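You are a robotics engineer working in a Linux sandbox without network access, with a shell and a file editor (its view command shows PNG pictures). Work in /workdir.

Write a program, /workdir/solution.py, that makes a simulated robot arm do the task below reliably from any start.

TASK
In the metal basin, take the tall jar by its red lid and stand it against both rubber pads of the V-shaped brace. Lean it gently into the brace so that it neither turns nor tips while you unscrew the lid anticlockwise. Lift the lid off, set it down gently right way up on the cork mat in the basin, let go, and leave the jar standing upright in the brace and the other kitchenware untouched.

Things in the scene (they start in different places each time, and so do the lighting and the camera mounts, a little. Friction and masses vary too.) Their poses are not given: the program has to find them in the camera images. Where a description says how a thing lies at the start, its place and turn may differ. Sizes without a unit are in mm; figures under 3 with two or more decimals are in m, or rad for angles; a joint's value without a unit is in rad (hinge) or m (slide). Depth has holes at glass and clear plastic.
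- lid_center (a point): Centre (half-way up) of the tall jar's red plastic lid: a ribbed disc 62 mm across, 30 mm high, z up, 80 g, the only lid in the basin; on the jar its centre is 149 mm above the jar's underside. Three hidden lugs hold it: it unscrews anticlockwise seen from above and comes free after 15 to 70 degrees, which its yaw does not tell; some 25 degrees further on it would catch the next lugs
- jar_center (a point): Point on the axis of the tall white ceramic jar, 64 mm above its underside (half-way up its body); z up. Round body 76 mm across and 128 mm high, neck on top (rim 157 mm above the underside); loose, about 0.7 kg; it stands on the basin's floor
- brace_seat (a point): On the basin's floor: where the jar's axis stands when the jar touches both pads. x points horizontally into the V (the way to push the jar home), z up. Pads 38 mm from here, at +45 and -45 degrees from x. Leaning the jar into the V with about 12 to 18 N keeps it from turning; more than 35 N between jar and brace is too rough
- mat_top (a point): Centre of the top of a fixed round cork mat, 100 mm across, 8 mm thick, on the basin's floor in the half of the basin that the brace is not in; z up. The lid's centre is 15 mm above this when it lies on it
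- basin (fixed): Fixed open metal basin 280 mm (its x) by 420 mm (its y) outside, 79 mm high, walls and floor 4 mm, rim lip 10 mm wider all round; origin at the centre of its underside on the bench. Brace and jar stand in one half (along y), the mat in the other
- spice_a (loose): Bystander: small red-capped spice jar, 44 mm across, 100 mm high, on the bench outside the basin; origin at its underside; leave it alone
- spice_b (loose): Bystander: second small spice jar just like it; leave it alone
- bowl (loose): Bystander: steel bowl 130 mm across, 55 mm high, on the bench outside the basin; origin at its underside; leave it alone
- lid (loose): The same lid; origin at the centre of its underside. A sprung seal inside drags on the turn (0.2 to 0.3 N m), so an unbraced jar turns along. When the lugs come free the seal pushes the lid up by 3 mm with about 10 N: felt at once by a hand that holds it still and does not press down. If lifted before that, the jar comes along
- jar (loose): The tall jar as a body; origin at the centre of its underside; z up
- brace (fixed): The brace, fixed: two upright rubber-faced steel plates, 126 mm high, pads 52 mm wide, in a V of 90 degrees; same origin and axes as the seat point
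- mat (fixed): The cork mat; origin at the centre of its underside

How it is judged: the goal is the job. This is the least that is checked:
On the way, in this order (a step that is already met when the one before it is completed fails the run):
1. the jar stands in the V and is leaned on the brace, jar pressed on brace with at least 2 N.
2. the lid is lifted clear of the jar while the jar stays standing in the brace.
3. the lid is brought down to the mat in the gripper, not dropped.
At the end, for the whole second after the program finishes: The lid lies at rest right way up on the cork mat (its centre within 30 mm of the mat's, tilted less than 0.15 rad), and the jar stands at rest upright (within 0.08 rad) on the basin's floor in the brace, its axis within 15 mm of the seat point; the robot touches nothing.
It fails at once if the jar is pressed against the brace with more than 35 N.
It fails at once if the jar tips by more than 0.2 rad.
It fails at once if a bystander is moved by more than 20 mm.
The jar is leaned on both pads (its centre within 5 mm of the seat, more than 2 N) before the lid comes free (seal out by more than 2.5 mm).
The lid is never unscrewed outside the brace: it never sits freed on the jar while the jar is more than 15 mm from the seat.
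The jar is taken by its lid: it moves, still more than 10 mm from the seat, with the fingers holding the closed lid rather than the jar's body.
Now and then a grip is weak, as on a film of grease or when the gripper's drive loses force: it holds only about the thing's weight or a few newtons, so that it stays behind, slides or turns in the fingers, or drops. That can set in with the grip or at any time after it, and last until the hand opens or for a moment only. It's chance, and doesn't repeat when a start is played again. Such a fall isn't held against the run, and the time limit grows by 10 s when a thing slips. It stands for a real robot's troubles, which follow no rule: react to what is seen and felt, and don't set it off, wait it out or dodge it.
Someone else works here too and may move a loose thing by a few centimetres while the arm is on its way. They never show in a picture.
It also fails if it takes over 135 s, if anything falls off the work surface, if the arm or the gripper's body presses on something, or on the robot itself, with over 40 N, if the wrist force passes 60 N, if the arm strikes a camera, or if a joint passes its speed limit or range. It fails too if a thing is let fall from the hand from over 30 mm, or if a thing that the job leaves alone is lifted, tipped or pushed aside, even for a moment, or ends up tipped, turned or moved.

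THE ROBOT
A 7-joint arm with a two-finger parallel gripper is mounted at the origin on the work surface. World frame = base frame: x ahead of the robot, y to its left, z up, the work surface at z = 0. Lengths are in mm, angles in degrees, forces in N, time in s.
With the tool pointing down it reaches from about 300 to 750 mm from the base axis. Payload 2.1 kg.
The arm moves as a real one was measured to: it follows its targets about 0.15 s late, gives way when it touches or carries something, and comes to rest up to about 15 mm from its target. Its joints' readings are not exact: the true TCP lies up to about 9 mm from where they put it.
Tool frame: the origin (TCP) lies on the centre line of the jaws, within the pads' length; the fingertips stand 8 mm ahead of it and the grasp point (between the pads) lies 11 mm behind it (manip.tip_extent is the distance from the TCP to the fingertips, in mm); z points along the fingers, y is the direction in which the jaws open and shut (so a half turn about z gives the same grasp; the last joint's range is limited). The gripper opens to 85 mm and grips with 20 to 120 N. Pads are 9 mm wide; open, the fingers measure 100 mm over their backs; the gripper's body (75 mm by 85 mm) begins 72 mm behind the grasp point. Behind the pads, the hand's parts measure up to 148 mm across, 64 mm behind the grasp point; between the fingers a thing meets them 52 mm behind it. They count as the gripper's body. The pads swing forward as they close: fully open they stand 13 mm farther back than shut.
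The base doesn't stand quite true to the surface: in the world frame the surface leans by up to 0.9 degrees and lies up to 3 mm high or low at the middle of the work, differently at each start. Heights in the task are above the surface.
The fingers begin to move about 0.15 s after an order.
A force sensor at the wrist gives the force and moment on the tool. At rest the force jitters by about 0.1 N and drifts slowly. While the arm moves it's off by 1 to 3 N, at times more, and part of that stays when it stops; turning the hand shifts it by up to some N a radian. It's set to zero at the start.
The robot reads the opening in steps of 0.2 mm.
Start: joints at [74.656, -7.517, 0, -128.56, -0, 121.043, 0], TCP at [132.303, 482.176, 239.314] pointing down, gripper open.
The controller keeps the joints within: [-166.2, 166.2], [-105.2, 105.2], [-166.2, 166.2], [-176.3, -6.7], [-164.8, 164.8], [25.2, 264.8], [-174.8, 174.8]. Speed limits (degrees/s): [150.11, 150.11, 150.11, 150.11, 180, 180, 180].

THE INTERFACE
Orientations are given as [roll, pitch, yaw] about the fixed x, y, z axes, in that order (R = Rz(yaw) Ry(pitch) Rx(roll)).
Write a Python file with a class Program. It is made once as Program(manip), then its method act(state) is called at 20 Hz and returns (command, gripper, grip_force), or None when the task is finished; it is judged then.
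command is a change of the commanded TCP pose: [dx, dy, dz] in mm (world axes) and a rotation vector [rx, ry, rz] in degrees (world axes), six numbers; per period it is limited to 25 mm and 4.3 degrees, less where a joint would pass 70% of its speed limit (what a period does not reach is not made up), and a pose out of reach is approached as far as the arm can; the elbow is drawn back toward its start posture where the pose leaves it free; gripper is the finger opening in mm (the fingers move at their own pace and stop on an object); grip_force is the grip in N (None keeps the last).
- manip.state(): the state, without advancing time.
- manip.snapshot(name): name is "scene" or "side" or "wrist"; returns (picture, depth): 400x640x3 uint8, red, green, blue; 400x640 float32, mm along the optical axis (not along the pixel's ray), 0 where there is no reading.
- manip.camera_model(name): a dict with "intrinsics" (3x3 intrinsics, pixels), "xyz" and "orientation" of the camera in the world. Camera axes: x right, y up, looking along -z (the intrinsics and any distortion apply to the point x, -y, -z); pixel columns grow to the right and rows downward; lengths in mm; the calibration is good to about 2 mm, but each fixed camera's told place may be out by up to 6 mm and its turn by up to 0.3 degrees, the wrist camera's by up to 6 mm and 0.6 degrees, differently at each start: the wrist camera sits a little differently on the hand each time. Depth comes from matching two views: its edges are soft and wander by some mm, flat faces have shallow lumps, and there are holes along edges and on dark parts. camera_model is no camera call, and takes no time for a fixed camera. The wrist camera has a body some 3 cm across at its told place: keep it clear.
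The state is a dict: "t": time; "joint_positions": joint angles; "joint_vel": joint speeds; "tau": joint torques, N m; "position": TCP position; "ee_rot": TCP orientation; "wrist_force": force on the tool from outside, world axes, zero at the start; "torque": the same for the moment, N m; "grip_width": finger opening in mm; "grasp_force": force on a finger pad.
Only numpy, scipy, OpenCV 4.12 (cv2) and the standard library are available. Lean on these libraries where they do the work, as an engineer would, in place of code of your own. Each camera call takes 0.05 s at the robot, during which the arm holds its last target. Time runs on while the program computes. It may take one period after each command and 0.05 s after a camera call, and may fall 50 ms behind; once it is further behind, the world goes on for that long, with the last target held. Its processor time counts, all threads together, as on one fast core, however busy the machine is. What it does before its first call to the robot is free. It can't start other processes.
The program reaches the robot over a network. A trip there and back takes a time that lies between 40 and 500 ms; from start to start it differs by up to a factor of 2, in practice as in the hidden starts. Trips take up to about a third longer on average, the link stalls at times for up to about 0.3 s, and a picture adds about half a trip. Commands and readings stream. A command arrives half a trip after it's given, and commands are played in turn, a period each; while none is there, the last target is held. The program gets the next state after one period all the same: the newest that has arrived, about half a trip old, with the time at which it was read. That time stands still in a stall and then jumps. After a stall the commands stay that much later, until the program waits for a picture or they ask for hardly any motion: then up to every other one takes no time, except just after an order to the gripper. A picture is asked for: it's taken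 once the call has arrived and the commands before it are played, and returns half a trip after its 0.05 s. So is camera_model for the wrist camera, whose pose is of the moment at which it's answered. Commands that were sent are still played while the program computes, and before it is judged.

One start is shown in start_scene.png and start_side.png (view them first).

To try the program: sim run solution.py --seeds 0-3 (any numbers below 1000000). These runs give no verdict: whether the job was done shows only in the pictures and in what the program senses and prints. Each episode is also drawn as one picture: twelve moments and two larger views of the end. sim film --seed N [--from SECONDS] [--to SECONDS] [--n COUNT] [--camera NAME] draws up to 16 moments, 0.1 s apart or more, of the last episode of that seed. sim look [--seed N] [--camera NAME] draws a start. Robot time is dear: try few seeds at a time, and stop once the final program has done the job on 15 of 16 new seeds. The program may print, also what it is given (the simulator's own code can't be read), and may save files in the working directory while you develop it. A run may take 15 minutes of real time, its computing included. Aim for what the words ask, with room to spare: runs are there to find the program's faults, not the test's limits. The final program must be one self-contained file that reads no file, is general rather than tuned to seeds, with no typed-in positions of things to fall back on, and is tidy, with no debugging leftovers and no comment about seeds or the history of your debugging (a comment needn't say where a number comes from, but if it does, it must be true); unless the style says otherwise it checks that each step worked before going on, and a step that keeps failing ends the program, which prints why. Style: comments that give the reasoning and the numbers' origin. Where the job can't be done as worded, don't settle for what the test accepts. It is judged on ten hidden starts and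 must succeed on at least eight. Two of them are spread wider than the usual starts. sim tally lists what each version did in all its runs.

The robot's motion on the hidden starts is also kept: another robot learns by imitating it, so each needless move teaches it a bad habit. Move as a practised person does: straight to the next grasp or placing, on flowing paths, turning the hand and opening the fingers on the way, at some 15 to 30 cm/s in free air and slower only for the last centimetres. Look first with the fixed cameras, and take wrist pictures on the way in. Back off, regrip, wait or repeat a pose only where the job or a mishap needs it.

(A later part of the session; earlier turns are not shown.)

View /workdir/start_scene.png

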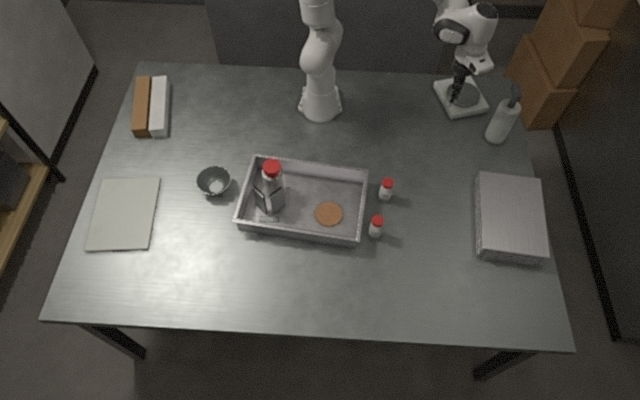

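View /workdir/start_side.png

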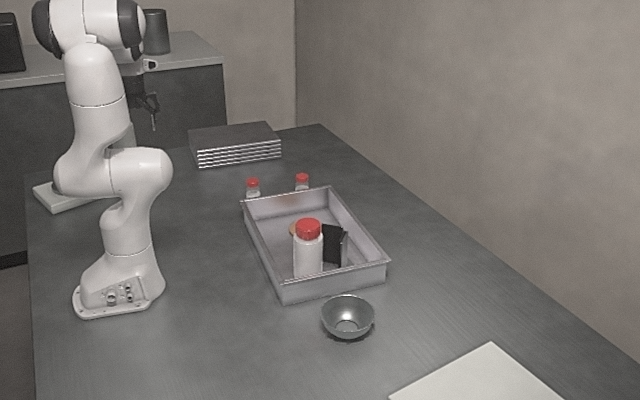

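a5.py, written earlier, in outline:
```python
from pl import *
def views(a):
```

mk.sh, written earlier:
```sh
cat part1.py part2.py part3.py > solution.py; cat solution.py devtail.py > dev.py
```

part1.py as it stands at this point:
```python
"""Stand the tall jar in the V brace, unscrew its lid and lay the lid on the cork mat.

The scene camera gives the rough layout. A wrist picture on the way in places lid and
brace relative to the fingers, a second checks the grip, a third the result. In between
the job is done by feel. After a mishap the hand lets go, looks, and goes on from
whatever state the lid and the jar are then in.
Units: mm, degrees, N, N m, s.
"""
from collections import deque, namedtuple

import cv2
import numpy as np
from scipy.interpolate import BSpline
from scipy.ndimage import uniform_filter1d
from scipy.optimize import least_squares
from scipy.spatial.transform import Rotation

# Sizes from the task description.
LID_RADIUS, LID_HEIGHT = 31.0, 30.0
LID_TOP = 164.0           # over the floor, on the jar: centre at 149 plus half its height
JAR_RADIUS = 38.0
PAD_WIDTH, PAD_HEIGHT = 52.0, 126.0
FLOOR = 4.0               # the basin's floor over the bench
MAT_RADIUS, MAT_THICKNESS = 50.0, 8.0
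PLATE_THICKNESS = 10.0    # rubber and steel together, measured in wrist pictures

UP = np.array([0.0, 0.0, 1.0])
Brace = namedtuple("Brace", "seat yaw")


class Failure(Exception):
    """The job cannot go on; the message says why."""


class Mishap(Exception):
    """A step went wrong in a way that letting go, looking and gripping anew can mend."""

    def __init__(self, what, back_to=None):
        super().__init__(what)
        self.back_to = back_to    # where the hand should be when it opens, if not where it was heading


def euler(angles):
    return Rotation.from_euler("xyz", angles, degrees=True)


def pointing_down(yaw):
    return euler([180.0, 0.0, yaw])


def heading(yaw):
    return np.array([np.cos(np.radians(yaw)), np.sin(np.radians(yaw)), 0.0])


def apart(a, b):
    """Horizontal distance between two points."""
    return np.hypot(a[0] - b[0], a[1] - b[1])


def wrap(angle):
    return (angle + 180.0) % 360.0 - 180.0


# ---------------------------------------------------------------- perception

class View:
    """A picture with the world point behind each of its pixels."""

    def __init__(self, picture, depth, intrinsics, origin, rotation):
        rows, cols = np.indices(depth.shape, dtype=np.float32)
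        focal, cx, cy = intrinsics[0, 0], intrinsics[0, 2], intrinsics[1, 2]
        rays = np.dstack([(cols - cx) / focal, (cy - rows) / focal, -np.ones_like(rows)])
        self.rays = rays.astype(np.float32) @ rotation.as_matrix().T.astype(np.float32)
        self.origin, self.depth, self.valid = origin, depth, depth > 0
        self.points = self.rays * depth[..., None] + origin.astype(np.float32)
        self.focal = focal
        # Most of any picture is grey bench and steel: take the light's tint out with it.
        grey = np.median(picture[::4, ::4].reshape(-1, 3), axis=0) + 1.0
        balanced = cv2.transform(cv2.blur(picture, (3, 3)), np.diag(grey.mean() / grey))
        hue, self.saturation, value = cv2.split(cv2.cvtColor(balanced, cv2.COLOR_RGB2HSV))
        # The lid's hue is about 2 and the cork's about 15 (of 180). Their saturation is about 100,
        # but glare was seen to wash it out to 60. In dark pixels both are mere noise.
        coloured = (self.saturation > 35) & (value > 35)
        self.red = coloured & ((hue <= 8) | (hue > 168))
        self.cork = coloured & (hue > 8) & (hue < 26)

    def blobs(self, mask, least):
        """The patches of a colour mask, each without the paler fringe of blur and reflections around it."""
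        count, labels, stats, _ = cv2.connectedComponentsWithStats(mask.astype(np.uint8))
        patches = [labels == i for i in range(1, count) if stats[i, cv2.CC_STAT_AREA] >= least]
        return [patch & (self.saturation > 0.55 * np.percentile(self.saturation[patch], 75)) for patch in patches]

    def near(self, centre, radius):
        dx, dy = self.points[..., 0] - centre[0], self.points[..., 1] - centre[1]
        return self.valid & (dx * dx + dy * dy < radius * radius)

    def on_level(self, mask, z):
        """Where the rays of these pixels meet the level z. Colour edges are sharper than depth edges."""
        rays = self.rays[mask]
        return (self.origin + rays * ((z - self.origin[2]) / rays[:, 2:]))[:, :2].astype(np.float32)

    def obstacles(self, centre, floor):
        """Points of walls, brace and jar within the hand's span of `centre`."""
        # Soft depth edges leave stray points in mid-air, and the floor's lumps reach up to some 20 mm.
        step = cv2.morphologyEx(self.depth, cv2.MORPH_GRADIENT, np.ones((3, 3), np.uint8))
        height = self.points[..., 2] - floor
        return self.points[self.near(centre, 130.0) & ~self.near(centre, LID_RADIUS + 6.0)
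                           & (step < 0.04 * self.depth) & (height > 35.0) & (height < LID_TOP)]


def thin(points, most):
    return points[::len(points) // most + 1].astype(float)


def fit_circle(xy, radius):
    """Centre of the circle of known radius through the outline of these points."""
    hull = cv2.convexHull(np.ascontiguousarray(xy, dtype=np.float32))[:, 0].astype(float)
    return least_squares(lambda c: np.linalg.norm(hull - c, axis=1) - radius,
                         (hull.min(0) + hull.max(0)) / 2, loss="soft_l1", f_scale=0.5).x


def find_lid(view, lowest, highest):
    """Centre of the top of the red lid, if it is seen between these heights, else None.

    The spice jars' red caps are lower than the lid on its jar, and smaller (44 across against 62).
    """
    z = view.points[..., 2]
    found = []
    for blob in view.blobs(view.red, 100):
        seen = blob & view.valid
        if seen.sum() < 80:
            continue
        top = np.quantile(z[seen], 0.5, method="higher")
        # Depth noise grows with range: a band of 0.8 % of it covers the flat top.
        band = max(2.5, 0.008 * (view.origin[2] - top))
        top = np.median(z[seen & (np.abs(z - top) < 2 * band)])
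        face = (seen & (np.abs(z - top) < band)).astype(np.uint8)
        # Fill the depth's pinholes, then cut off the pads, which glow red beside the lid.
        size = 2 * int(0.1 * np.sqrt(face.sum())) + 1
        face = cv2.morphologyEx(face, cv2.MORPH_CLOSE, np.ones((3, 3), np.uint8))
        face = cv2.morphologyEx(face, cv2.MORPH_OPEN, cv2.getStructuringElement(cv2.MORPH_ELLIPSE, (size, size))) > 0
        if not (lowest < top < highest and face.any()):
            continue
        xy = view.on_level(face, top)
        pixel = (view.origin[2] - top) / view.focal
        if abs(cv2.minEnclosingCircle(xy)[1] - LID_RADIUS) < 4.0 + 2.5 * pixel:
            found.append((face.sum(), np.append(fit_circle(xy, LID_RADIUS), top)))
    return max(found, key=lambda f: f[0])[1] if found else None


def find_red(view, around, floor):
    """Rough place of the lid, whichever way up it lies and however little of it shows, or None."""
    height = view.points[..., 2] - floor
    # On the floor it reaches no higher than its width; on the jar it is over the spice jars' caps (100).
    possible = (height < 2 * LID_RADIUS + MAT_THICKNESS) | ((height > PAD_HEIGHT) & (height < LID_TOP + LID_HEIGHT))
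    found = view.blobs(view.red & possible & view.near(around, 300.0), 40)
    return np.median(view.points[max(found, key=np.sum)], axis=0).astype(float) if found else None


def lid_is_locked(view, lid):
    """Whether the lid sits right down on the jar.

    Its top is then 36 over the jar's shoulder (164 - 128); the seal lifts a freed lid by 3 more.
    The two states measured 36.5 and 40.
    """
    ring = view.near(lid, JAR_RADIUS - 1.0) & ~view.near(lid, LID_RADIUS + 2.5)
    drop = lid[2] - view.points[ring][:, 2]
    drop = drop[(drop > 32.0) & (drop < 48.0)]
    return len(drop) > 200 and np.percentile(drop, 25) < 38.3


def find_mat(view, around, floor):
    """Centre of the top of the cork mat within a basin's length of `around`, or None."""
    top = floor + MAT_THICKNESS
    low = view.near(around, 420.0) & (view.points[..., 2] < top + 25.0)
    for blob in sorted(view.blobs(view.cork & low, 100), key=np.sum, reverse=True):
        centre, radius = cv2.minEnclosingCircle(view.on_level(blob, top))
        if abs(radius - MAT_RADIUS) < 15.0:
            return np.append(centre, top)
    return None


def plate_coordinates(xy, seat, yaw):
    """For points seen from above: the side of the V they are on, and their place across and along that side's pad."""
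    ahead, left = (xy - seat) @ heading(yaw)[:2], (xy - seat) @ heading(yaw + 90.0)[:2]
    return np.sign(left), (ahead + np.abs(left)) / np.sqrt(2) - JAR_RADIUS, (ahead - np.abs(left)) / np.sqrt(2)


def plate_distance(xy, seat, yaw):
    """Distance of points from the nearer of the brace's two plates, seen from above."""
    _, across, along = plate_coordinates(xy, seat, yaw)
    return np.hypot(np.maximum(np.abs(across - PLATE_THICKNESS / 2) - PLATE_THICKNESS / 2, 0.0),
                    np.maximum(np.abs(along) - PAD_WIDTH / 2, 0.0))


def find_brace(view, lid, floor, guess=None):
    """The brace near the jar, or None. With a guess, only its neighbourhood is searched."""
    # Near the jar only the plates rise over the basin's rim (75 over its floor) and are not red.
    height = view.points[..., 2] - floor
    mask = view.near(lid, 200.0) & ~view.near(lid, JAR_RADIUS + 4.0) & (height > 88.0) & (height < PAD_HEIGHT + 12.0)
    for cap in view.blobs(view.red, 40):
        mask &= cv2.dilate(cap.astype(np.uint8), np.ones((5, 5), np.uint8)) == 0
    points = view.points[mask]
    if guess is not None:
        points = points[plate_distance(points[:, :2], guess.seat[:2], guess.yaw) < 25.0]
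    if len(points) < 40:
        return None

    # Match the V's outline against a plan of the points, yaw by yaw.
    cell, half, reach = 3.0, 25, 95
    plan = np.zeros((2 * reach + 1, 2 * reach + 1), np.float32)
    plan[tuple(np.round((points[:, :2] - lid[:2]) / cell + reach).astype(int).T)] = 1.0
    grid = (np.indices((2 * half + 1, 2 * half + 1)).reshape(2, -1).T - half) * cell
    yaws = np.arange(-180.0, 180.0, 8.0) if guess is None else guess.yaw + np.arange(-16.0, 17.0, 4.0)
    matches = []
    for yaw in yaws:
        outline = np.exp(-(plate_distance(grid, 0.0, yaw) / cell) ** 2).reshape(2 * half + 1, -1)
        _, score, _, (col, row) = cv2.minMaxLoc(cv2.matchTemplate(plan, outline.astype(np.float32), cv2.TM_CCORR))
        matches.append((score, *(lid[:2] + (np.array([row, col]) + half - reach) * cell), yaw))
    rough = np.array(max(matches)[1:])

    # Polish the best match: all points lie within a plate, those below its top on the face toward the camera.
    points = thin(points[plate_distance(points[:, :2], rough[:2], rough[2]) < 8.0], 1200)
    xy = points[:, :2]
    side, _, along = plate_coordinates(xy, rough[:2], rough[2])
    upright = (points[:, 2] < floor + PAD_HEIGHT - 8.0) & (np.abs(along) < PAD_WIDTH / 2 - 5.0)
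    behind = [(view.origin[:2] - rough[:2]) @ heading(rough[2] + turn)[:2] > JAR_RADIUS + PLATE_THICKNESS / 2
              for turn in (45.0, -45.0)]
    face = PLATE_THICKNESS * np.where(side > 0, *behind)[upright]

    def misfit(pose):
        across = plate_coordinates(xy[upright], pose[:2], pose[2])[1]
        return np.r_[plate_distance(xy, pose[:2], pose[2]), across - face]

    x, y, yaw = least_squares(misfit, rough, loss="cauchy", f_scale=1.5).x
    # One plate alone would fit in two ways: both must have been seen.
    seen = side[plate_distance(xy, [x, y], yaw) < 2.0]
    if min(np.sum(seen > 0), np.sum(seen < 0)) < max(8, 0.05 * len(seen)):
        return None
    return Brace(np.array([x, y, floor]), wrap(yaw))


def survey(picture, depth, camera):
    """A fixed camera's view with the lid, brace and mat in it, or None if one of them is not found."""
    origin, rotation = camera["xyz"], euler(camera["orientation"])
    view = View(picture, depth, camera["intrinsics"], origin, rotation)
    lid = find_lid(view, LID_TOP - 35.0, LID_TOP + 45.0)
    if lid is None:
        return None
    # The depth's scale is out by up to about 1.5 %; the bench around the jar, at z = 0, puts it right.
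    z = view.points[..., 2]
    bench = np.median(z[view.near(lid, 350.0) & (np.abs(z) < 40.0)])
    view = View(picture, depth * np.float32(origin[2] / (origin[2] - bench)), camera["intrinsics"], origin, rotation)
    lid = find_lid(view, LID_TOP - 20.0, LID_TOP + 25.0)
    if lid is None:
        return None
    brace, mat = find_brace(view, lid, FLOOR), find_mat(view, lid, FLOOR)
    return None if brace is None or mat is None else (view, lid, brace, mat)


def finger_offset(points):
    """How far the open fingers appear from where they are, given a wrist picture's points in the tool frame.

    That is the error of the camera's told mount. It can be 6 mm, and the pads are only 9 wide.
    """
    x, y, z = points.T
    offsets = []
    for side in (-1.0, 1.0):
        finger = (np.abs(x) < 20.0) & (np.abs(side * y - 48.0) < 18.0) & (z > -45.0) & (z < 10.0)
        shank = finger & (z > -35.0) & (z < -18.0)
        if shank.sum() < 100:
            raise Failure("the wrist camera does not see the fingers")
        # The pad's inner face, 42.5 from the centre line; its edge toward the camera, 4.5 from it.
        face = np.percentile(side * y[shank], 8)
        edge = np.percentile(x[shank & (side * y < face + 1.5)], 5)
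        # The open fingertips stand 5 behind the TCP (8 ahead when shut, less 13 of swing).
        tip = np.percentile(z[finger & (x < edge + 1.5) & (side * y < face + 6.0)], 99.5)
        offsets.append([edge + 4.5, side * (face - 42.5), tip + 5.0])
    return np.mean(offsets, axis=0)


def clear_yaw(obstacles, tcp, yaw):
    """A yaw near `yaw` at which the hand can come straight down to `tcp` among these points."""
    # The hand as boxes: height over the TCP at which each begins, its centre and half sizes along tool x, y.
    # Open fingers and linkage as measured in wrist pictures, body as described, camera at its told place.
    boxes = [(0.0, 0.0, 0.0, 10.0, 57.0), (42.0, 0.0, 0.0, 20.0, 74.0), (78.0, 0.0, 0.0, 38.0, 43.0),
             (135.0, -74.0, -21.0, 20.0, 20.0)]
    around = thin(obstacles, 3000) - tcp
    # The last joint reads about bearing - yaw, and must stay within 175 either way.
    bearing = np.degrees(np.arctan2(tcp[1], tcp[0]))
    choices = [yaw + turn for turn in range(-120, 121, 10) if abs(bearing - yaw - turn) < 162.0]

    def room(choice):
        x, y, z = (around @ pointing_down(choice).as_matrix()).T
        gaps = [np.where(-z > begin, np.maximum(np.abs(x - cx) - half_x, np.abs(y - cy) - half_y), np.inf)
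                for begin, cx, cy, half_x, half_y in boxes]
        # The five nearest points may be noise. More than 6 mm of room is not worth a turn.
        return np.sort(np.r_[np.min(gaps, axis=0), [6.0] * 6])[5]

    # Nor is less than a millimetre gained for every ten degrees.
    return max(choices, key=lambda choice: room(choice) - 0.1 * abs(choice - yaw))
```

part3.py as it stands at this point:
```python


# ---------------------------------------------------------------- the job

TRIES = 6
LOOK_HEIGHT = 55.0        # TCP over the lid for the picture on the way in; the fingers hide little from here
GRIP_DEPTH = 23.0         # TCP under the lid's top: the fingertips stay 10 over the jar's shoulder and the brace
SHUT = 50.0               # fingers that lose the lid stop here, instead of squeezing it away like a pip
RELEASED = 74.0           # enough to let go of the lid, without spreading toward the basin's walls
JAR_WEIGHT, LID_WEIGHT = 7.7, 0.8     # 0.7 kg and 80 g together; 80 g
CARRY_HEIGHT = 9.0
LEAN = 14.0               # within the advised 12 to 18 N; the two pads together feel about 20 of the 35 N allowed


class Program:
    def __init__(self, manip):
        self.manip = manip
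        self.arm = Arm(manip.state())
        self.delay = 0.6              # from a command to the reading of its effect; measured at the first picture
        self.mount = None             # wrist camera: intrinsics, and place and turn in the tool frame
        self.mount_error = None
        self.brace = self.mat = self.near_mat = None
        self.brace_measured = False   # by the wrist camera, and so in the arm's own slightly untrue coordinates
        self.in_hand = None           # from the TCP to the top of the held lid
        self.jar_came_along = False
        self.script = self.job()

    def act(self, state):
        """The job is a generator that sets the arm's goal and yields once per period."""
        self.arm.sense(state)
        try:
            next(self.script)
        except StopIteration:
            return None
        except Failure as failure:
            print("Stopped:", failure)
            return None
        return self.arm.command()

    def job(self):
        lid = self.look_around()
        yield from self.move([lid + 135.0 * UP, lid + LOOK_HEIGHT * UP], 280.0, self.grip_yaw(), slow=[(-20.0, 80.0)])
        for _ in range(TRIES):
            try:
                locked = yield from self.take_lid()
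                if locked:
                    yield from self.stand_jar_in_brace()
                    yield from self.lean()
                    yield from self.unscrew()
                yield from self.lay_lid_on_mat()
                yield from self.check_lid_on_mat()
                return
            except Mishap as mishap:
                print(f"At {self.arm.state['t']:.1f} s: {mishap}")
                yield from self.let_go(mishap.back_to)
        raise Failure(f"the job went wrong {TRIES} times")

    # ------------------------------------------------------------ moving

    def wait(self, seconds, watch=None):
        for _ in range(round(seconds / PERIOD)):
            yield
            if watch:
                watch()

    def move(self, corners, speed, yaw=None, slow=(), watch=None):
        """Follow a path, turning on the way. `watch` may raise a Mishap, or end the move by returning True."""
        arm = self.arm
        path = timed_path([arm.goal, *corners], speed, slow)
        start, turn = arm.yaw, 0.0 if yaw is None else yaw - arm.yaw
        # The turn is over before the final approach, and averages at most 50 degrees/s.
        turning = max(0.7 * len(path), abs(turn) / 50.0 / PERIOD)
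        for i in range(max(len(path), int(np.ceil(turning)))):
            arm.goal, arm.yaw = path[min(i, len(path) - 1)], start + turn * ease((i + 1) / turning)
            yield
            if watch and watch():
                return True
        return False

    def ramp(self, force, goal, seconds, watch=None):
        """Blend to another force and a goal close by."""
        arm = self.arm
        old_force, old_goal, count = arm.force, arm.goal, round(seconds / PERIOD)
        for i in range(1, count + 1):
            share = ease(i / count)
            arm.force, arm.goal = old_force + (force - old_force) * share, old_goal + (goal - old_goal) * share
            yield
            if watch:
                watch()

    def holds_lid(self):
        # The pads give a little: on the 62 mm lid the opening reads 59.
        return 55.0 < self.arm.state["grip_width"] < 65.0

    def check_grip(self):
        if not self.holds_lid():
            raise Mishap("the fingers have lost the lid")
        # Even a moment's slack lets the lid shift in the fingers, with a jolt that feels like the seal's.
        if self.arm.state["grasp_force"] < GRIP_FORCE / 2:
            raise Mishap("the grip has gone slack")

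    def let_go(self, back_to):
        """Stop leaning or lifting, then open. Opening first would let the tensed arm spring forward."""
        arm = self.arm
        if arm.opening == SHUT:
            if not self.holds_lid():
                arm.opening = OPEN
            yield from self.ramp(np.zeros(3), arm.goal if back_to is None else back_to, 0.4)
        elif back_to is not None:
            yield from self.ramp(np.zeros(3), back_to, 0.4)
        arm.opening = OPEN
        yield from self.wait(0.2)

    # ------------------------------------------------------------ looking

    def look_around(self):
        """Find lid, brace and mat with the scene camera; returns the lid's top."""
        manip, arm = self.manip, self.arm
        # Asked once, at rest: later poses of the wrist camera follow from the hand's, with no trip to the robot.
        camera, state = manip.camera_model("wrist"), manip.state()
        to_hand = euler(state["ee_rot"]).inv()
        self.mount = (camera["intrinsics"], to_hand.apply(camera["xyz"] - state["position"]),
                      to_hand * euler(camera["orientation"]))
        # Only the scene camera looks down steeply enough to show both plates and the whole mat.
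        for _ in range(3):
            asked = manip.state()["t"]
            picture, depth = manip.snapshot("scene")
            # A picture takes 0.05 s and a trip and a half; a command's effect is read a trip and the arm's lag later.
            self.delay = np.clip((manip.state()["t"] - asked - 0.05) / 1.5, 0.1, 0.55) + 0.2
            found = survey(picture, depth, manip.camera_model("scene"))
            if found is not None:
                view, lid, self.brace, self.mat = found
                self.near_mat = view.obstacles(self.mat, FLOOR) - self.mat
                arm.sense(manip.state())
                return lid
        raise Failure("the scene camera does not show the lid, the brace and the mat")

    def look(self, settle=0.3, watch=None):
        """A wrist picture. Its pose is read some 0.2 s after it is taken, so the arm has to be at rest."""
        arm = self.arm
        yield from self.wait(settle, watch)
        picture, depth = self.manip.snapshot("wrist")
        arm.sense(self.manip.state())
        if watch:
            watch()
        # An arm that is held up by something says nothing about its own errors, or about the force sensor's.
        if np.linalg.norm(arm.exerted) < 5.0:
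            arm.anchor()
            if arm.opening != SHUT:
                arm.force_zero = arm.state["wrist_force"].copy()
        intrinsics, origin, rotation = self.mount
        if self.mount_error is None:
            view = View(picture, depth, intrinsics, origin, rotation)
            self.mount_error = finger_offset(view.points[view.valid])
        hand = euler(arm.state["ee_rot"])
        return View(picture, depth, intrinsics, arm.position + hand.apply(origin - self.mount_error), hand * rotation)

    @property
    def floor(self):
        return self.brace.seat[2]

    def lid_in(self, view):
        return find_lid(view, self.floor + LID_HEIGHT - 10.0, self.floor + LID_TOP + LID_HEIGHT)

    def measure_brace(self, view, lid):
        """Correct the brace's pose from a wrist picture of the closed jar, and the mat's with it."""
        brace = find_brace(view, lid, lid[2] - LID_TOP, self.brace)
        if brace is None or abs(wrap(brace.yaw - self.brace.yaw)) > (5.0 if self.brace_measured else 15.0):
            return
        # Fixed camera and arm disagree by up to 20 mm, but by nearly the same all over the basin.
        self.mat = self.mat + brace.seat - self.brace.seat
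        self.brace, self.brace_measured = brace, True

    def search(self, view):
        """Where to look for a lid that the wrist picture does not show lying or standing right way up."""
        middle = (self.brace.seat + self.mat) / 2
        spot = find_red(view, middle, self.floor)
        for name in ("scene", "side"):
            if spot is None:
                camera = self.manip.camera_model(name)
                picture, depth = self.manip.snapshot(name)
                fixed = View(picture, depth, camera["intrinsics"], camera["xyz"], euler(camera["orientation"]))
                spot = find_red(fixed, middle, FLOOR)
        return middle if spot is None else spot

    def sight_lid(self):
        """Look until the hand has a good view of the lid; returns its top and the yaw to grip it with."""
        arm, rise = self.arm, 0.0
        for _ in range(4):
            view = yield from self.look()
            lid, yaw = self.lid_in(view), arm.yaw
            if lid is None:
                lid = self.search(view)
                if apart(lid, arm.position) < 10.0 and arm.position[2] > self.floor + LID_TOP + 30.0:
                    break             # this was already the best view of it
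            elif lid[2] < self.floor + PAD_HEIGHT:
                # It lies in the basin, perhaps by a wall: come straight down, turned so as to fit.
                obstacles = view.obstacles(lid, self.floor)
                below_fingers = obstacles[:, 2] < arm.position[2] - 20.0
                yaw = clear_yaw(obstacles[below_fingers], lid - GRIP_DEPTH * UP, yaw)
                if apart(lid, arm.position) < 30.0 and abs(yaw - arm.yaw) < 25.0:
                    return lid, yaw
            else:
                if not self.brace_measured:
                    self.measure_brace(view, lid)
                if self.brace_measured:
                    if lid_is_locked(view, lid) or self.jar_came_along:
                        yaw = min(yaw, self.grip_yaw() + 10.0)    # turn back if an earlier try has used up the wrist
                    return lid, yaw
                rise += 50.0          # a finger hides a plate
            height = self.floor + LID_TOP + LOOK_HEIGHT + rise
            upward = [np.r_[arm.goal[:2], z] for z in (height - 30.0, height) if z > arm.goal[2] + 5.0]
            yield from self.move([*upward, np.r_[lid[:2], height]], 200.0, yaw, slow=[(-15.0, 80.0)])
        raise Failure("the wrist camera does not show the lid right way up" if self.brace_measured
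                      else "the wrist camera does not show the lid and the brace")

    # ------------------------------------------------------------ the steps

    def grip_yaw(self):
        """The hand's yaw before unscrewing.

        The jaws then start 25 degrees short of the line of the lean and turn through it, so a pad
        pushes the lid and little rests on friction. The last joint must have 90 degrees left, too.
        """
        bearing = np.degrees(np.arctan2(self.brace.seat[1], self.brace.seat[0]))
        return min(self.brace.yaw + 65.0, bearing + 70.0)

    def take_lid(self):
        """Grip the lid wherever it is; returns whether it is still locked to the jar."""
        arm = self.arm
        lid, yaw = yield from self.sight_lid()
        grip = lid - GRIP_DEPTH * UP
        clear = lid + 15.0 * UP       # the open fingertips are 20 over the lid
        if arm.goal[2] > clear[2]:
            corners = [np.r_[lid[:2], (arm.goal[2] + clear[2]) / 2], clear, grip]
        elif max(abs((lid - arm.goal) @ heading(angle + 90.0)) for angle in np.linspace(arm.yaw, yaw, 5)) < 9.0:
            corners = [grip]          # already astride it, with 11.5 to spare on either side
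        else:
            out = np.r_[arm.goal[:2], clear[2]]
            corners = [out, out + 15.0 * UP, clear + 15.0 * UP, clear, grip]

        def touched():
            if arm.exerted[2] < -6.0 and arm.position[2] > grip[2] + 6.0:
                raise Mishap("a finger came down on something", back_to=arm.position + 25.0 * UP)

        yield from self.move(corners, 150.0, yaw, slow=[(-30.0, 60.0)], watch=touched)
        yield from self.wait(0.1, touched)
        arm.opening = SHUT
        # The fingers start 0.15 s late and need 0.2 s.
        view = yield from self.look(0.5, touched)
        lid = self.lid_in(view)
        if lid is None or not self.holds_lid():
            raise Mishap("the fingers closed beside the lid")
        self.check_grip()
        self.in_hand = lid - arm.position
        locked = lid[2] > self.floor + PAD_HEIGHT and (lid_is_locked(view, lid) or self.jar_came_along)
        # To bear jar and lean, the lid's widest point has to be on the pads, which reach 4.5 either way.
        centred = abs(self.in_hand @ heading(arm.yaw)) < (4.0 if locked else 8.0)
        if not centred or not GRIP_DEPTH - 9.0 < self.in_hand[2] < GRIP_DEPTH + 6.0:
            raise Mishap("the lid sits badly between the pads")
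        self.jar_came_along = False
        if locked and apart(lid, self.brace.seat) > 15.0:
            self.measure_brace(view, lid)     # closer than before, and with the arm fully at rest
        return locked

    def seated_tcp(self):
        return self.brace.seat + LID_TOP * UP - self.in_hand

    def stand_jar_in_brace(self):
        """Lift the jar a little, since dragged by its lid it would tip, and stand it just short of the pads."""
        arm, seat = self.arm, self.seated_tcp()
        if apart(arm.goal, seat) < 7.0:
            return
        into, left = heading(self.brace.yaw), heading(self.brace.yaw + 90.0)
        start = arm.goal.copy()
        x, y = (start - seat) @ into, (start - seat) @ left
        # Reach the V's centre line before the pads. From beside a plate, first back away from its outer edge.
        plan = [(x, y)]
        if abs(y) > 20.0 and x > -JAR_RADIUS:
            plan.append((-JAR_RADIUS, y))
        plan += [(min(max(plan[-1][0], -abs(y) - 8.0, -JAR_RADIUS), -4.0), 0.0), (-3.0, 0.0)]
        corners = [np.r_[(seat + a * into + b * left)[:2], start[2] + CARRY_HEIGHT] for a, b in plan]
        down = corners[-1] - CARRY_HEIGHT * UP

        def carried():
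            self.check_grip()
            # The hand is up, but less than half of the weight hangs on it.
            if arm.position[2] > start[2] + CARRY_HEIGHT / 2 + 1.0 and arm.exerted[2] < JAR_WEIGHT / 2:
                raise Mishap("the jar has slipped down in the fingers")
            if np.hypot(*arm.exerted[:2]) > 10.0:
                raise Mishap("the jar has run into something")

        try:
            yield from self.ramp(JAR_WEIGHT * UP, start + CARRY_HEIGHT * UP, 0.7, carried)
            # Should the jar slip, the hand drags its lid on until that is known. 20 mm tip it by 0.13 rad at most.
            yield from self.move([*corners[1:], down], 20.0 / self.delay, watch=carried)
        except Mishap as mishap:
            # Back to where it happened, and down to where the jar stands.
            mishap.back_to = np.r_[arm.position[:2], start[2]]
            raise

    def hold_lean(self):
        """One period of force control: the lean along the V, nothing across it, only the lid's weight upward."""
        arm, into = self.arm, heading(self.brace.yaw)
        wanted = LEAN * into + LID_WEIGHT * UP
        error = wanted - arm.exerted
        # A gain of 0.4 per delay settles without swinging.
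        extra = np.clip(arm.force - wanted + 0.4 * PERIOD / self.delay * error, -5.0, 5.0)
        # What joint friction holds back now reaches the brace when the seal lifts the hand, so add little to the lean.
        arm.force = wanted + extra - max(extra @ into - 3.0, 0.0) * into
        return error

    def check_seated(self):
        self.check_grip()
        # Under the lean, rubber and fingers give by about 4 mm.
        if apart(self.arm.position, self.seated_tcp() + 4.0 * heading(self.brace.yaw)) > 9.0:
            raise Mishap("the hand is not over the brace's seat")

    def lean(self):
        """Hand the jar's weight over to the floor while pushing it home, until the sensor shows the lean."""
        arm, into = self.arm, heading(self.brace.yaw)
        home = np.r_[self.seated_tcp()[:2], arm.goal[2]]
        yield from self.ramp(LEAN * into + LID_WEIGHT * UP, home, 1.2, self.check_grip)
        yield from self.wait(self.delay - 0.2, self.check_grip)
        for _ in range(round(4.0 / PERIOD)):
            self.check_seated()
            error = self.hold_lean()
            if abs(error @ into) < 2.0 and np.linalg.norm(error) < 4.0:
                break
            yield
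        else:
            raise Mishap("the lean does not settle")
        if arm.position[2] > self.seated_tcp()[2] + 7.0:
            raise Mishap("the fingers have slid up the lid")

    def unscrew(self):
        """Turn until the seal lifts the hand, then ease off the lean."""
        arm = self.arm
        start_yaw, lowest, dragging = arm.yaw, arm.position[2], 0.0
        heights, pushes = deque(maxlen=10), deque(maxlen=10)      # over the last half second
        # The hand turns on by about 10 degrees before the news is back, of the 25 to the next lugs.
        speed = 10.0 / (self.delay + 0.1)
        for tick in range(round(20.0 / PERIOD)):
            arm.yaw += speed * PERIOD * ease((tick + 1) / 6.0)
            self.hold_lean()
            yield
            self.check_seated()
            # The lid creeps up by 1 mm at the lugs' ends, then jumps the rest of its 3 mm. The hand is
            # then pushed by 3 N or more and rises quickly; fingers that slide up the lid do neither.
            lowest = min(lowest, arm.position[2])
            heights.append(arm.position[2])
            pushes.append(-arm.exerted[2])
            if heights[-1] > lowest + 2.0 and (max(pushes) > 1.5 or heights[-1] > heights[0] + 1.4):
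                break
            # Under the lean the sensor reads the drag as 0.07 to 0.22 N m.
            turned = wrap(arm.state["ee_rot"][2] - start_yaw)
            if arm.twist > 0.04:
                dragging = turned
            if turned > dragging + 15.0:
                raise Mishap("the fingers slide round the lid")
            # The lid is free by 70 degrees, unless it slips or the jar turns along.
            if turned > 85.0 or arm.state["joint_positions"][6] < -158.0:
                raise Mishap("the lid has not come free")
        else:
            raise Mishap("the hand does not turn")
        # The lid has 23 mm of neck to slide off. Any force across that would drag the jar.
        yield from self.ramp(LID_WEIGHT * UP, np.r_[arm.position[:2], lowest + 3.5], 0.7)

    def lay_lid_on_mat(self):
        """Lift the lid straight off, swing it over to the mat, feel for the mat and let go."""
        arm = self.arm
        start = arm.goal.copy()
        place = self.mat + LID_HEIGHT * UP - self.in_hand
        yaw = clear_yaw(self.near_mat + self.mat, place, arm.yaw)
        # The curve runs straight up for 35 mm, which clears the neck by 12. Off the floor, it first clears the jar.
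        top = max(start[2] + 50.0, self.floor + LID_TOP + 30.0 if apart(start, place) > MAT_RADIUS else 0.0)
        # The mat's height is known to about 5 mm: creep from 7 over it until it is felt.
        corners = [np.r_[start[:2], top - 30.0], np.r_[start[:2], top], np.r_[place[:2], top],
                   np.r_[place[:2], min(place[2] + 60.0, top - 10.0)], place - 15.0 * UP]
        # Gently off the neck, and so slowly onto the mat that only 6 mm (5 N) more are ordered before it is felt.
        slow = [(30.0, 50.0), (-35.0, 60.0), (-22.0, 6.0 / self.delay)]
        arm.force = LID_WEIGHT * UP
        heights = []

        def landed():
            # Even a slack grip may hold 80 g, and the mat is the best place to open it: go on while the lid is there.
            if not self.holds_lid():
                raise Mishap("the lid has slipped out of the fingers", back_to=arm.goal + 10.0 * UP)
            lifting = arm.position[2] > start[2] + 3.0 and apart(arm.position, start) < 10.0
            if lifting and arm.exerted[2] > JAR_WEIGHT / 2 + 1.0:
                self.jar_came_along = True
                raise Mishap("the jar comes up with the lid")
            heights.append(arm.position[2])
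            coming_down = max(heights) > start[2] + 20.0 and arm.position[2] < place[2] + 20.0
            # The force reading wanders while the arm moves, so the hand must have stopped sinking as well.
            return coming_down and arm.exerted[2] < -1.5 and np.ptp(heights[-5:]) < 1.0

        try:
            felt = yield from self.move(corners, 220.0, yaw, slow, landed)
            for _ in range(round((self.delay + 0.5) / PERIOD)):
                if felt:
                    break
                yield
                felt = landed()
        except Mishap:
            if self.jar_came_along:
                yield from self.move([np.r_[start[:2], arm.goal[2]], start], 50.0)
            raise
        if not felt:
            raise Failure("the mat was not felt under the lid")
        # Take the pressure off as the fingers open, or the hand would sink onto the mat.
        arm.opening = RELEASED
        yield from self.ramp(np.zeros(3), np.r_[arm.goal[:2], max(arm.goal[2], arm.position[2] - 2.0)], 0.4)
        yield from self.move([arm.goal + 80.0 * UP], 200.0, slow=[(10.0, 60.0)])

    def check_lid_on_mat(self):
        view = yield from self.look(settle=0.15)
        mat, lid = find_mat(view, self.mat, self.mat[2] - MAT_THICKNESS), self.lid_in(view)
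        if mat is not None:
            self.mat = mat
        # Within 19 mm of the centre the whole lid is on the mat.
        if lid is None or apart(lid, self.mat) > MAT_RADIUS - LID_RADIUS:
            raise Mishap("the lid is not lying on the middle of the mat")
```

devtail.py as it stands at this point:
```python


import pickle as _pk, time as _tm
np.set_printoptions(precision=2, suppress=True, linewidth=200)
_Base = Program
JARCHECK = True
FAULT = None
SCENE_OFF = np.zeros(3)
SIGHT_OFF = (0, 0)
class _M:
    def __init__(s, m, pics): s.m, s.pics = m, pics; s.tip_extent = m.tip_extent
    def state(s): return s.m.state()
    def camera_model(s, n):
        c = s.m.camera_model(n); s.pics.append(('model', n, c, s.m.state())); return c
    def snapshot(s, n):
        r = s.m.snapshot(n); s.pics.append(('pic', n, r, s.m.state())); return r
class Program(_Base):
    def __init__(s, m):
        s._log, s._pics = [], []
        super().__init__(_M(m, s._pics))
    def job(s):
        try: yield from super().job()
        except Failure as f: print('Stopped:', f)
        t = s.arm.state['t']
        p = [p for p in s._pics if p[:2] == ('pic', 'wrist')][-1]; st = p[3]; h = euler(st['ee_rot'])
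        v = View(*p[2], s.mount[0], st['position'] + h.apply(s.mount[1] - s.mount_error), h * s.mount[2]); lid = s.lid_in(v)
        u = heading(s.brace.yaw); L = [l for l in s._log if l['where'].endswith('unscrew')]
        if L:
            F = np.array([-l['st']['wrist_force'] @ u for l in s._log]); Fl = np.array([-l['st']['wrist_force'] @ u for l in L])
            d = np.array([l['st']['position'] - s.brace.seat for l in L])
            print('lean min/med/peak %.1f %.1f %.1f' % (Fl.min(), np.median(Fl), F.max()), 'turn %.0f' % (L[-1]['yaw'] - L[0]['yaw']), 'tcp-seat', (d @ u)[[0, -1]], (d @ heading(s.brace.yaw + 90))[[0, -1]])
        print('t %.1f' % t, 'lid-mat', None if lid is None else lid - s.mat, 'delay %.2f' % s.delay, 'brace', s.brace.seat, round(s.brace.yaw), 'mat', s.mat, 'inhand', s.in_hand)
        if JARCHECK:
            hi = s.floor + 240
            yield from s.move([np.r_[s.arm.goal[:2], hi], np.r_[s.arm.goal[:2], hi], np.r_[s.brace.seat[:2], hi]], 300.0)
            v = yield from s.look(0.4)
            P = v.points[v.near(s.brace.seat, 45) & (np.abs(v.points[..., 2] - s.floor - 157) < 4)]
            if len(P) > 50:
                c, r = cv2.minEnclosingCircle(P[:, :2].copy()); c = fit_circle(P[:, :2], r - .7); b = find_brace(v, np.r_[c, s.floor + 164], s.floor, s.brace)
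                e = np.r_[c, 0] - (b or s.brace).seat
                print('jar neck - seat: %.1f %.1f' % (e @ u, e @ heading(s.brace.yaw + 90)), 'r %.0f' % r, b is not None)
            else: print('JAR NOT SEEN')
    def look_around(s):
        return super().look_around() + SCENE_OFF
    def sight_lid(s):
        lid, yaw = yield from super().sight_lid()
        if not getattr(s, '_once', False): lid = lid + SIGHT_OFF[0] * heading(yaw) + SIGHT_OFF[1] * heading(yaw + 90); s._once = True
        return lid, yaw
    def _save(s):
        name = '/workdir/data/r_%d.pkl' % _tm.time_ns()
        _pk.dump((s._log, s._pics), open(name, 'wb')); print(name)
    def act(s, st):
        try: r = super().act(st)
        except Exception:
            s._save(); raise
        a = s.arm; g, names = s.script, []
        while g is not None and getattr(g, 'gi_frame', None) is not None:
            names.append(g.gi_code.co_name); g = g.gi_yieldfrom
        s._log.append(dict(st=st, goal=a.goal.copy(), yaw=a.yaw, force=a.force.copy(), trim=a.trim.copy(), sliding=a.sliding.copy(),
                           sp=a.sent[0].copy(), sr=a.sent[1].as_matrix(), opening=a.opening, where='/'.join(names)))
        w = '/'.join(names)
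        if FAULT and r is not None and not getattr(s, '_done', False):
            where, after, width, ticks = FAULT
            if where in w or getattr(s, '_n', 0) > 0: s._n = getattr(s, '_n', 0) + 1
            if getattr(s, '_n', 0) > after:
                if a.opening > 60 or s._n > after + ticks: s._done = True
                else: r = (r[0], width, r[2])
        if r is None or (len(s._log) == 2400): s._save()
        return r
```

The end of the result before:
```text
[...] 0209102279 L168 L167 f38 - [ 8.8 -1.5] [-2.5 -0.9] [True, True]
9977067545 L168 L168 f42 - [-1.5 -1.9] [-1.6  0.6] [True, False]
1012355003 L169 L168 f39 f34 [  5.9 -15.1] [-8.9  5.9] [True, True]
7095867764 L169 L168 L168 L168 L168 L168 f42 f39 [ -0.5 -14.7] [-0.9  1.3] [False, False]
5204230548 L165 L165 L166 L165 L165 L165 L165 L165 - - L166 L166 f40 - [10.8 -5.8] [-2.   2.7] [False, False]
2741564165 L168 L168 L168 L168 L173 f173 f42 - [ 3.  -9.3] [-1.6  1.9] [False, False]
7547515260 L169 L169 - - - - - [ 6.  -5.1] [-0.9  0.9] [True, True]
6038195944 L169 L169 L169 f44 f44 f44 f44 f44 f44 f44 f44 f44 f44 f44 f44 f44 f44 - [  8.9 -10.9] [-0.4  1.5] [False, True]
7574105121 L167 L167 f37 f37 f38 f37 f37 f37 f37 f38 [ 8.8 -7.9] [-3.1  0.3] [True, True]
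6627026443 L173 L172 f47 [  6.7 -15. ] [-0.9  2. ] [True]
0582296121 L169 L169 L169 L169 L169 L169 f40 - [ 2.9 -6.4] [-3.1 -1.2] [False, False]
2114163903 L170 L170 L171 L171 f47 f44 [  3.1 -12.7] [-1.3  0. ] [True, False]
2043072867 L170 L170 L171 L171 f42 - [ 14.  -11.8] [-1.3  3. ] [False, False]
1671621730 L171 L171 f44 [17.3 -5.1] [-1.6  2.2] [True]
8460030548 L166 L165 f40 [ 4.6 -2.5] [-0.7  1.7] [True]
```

```bash
cd /workdir; python3 - <<'E'
def sub(s,a,b):
    assert s.count(a)==1,(s.count(a),a); return s.replace(a,b)
s=open('part1.py').read()
s=sub(s,'''def find_brace(view, lid, floor, guess=None):
    """The brace near the jar, or None. With a guess, only its neighbourhood is searched."""''','''def find_brace(view, lid, floor):
    """The brace near the jar, or None."""''')
s=sub(s,'''    if guess is not None:
        points = points[plate_distance(points[:, :2], guess.seat[:2], guess.yaw) < 25.0]
''','')
s=sub(s,'''    yaws = np.arange(-180.0, 180.0, 8.0) if guess is None else guess.yaw + np.arange(-16.0, 17.0, 4.0)
    matches = []
    for yaw in yaws:
''','''    matches = []
    for yaw in np.arange(-180.0, 180.0, 8.0):
''')
s=sub(s,'''    """A fixed camera's view with the lid, brace and mat in it, or None if one of them is not found."""''',
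'''    """A fixed camera's view with the lid, brace and mat in it, or None without lid or mat.

    The brace may be None: from this far, a plate seen edge-on leaves hardly any depth.
    """''')
s=sub(s,"None if brace is None or mat is None else","None if mat is None else")
s=sub(s,'''    drop = lid[2] - view.points[ring][:, 2]
''','''    drop = lid[2] - view.points[ring & ~(view.red & (view.saturation > 70))][:, 2]
''')
open('part1.py','w').write(s)

s=open('part3.py').read()
s=sub(s,'''        self.brace = self.mat = self.near_mat = None
        self.brace_measured = False   # by the wrist camera, and so in the arm's own slightly untrue coordinates
''','''        self.scene_lid = self.scene_brace = None    # as the scene camera saw them
        self.brace = None             # as the wrist camera saw it, so in the arm's own slightly untrue coordinates
        self.floor = FLOOR
        self.mat = self.near_mat = None
''')
s=sub(s,'''        lid = self.look_around()
        yield from self.move([lid + 135.0 * UP, lid + LOOK_HEIGHT * UP], 280.0, self.grip_yaw(), slow=[(-20.0, 80.0)])
''','''        self.look_around()
        lid = self.scene_lid
        yaw = self.arm.yaw if self.scene_brace is None else grip_yaw(self.scene_brace)
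        yield from self.move([lid + 135.0 * UP, lid + LOOK_HEIGHT * UP], 280.0, yaw, slow=[(-20.0, 80.0)])
''')
s=sub(s,'''with the scene camera; returns the lid's top."""''','''with the scene camera."""''')
s=sub(s,"view, lid, self.brace, self.mat = found","view, self.scene_lid, self.scene_brace, self.mat = found")
s=sub(s,'''                return lid
        raise Failure("the scene camera does not show the lid, the brace and the mat")''','''                return
        raise Failure("the scene camera does not show the lid and the mat")''')
s=sub(s,'''    @property
    def floor(self):
        return self.brace.seat[2]

''','')
a=s.index("    def measure_brace"); b=s.index("    def search")
s=s[:a]+'''    def measure_brace(self, view, lid):
        """Take the brace's pose from a wrist picture of the closed jar, and correct the mat's with it."""
        self.brace = find_brace(view, lid, lid[2] - LID_TOP)
        if self.brace is None:
            return
        self.floor = self.brace.seat[2]
        # Scene camera and arm disagree by up to 20 mm, but by nearly the same all over the basin.
        # The brace shows this best, since someone may have moved the jar in between.
        if self.scene_brace is not None and apart(self.brace.seat, self.scene_brace.seat) < 35.0:
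            self.mat = self.mat + self.brace.seat - self.scene_brace.seat
        else:
            self.mat = np.r_[(self.mat + lid - self.scene_lid)[:2], self.floor + MAT_THICKNESS]

'''+s[b:]
s=sub(s,"middle = (self.brace.seat + self.mat) / 2","middle = (self.scene_lid + self.mat) / 2")
s=sub(s,'''                if not self.brace_measured:
                    self.measure_brace(view, lid)
                if self.brace_measured:
                    if lid_is_locked(view, lid) or self.jar_came_along:
                        yaw = min(yaw, self.grip_yaw() + 10.0)    # turn back if an earlier try has used up the wrist
                    return lid, yaw
                rise += 50.0          # a finger hides a plate
''','''                if self.brace is None:
                    self.measure_brace(view, lid)
                if self.brace is not None:
                    if lid_is_locked(view, lid) or self.jar_came_along:
                        # The hand turns only if it is well off, as when an earlier try has used up the wrist.
                        yaw = np.clip(yaw, grip_yaw(self.brace) - 20.0, grip_yaw(self.brace) + 10.0)
                    return lid, yaw
                rise += 50.0          # a finger hides a plate
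''')
s=sub(s,'''        raise Failure("the wrist camera does not show the lid right way up" if self.brace_measured
                      else "the wrist camera does not show the lid and the brace")''','''        raise Failure("the wrist camera does not show the lid and the brace" if self.brace is None
                      else "the wrist camera does not show the lid right way up")''')
a=s.index("    def grip_yaw"); b=s.index("    def take_lid")
s=s[:a]+s[b:]
s=sub(s,'''class Program:
''','''def grip_yaw(brace):
    """The hand's yaw before unscrewing.

    The jaws then start 25 degrees short of the line of the lean and turn through it, so a pad
    pushes the lid and little rests on friction. The last joint must have 90 degrees left, too.
    """
    bearing = np.degrees(np.arctan2(brace.seat[1], brace.seat[0]))
    return min(brace.yaw + 65.0, bearing + 70.0)


class Program:
''')
s=sub(s,'''        if locked and apart(lid, self.brace.seat) > 15.0:
            self.measure_brace(view, lid)     # closer than before, and with the arm fully at rest
''','')
s=sub(s,'''give by about 4 mm.
        if apart(self.arm.position, self.seated_tcp() + 4.0 *''','''give by about 2 mm.
        if apart(self.arm.position, self.seated_tcp() + 2.0 *''')
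s=sub(s,"            elif lid[2] < self.floor + PAD_HEIGHT:\n","            elif lid[2] < self.floor + PAD_HEIGHT and self.brace is not None:\n")
open('part3.py','w').write(s)

s=open('devtail.py').read()
s=sub(s,"        return super().look_around() + SCENE_OFF","        super().look_around(); s.scene_lid = s.scene_lid + SCENE_OFF\n        if NOBRACE: s.scene_brace = None")
s=s.replace("FAULT = None","FAULT = None\nNOBRACE = False").replace("s.floor, s.brace)","s.floor)")
open('devtail.py','w').write(s)
E
sh mk.sh
cat > t5.py <<'E'
from a5 import *
import time
for f in sorted(glob.glob('data/r_*')):
    log,S,V=views(f[-14:-4]); o=[]
    for view in V:
        lid=find_lid(view,130,200)
        if lid is None: continue
        ring = view.near(lid, JAR_RADIUS - 1.0) & ~view.near(lid, LID_RADIUS + 2.5)
        drop = lid[2] - view.points[ring & ~(view.red & (view.saturation > 70))][:, 2]; drop = drop[(drop > 32.0) & (drop < 48.0)]
        o.append('%.1f/%d'%(np.percentile(drop,25),len(drop)))
    l=find_lid(V[0],120,200); t=time.time(); b=find_brace(V[0],l,l[2]-164); t=time.time()-t
    L=[x['st']['position'] for x in log if x['where'].endswith('unscrew')]
    print(f[-14:-4],b.seat[:2]-S[2].seat[:2],'%.0f %.2fs'%(b.yaw-S[2].yaw,t),L and np.array([(L[0]-b.seat)@heading(b.yaw+a) for a in (0,90)]),*o)
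for f in sorted(glob.glob('data/e1_*')):
    log,pics=pickle.load(open(f,'rb'))
    for k in (2,3,4,5,8):
        n,(rgb,dep),cam,st,a,st2=pics[k]; v=View(rgb,dep,cam['intrinsics'],cam['xyz'],euler(cam['orientation'])); l=find_lid(v,140,200); print(find_brace(v,l,l[2]-164))
E
python3 t5.py
```

```text
6337802006 [ 3.6 -8.3] -2 0.03s [] 36.6/948 36.7/1949 36.4/1998 40.2/1696 40.8/1631
0845248907 [  5.6 -20.1] -4 0.03s [] 36.6/1080 36.5/2097 36.1/1917 39.9/1528 40.2/1605
4932446816 [ 16.2 -10.2] -3 0.03s [1.  1.6] 36.2/1166 36.2/2277
7533652701 [  4.  -12.1] -1 0.03s [1.1 0.9] 35.7/1077 35.9/2144
5883165157 [16.  -7.3] -0 0.03s [ 0.4 -0. ] 36.8/1059 36.8/1980
7700648298 [ 14.  -10.2] -3 0.03s [ 1.9 -0.2] 36.2/1170 36.1/2135
9556852548 [  0.5 -11.6] 2 0.03s [1.1 1.8] 35.9/1174 36.0/2315
0209102279 [ 8.9 -1.5] 2 0.03s [ 2.7 -2.2] 36.5/1048 36.5/2010
9977067545 [-1.5 -1.9] 0 0.03s [1.5 1.5] 36.0/1118 36.1/2325
1012355003 [  5.9 -15.2] -4 0.03s [4.3 2.9] 35.1/1100 35.3/1942
7095867764 [ -0.5 -14.7] -2 0.03s [1.9 1.8] 36.4/1285 35.8/2074 36.2/2223 36.2/2109 36.2/2298 36.0/2112
5204230548 [10.8 -5.8] -1 0.03s [1.6 2. ] 36.4/1153 36.4/1747 36.2/2031 36.4/2460 36.4/2755 36.3/2030 36.4/2049 36.6/2123 36.0/930 36.3/1894
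2741564165 [ 3.2 -9.3] -1 0.03s [-0.5  1.5] 36.1/1053 36.3/2140 36.2/2158 36.2/2174 38.1/857 39.0/1891
7547515260 [ 6.  -5.1] -4 0.03s [ 2.3 -2.2] 36.3/1171 36.4/2265
6038195944 [  8.9 -10.9] -2 0.03s [0.2 1.1] 35.1/1024 35.5/1318 35.5/2300
7574105121 [ 8.8 -7.9] -1 0.03s [-0.6 -0.5] 37.0/951 36.9/2131
6627026443 [  6.7 -15. ] -2 0.03s [1.1 2.2] 35.8/1182 35.9/2302
0582296121 [ 2.9 -6.5] 0 0.03s [ 1.1 -0.1] 36.4/1029 36.6/2244 36.2/2128 36.1/1919 36.2/2096 36.3/1961
2114163903 [  3.2 -12.6] -3 0.03s [1.4 0.5] 35.8/1096 36.2/2301 35.7/2131 35.9/2079
2043072867 [ 14.1 -11.7] -2 0.03s [-0.4  0.5] 36.4/1103 36.4/2144 36.2/2174 36.2/2071
1671621730 [17.3 -5.1] -3 0.03s [-0.1  0.3] 36.2/1212 36.1/2056
8460030548 [ 4.6 -2.5] -2 0.03s [1.7 1.2] 36.1/1121 36.2/2223
Brace(seat=array([676.1, -18.8,   8.2]), yaw=np.float64(-15.702799861231682))
Brace(seat=array([675.1, -18.3,   7.9]), yaw=np.float64(-15.333688142231495))
Brace(seat=array([674.3, -17.4,   7.9]), yaw=np.float64(-15.886302523712232))
Brace(seat=array([673.6, -16.3,   7.8]), yaw=np.float64(-15.525962028190776))
Brace(seat=array([675. , -19.1,   8. ]), yaw=np.float64(-16.052572456528992))
Brace(seat=array([ 622.6, -109.1,    4.5]), yaw=np.float64(-28.60916912495037))
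Brace(seat=array([ 622.1, -107.9,    4.2]), yaw=np.float64(-28.79468405406209))
Brace(seat=array([ 621.9, -107.3,    4.2]), yaw=np.float64(-29.04698163689011))
Brace(seat=array([ 615.9, -108.3,    4.5]), yaw=np.float64(-28.66169718183187))
Brace(seat=array([ 625.3, -111.4,    4.5]), yaw=np.float64(-28.795987485760207))
```

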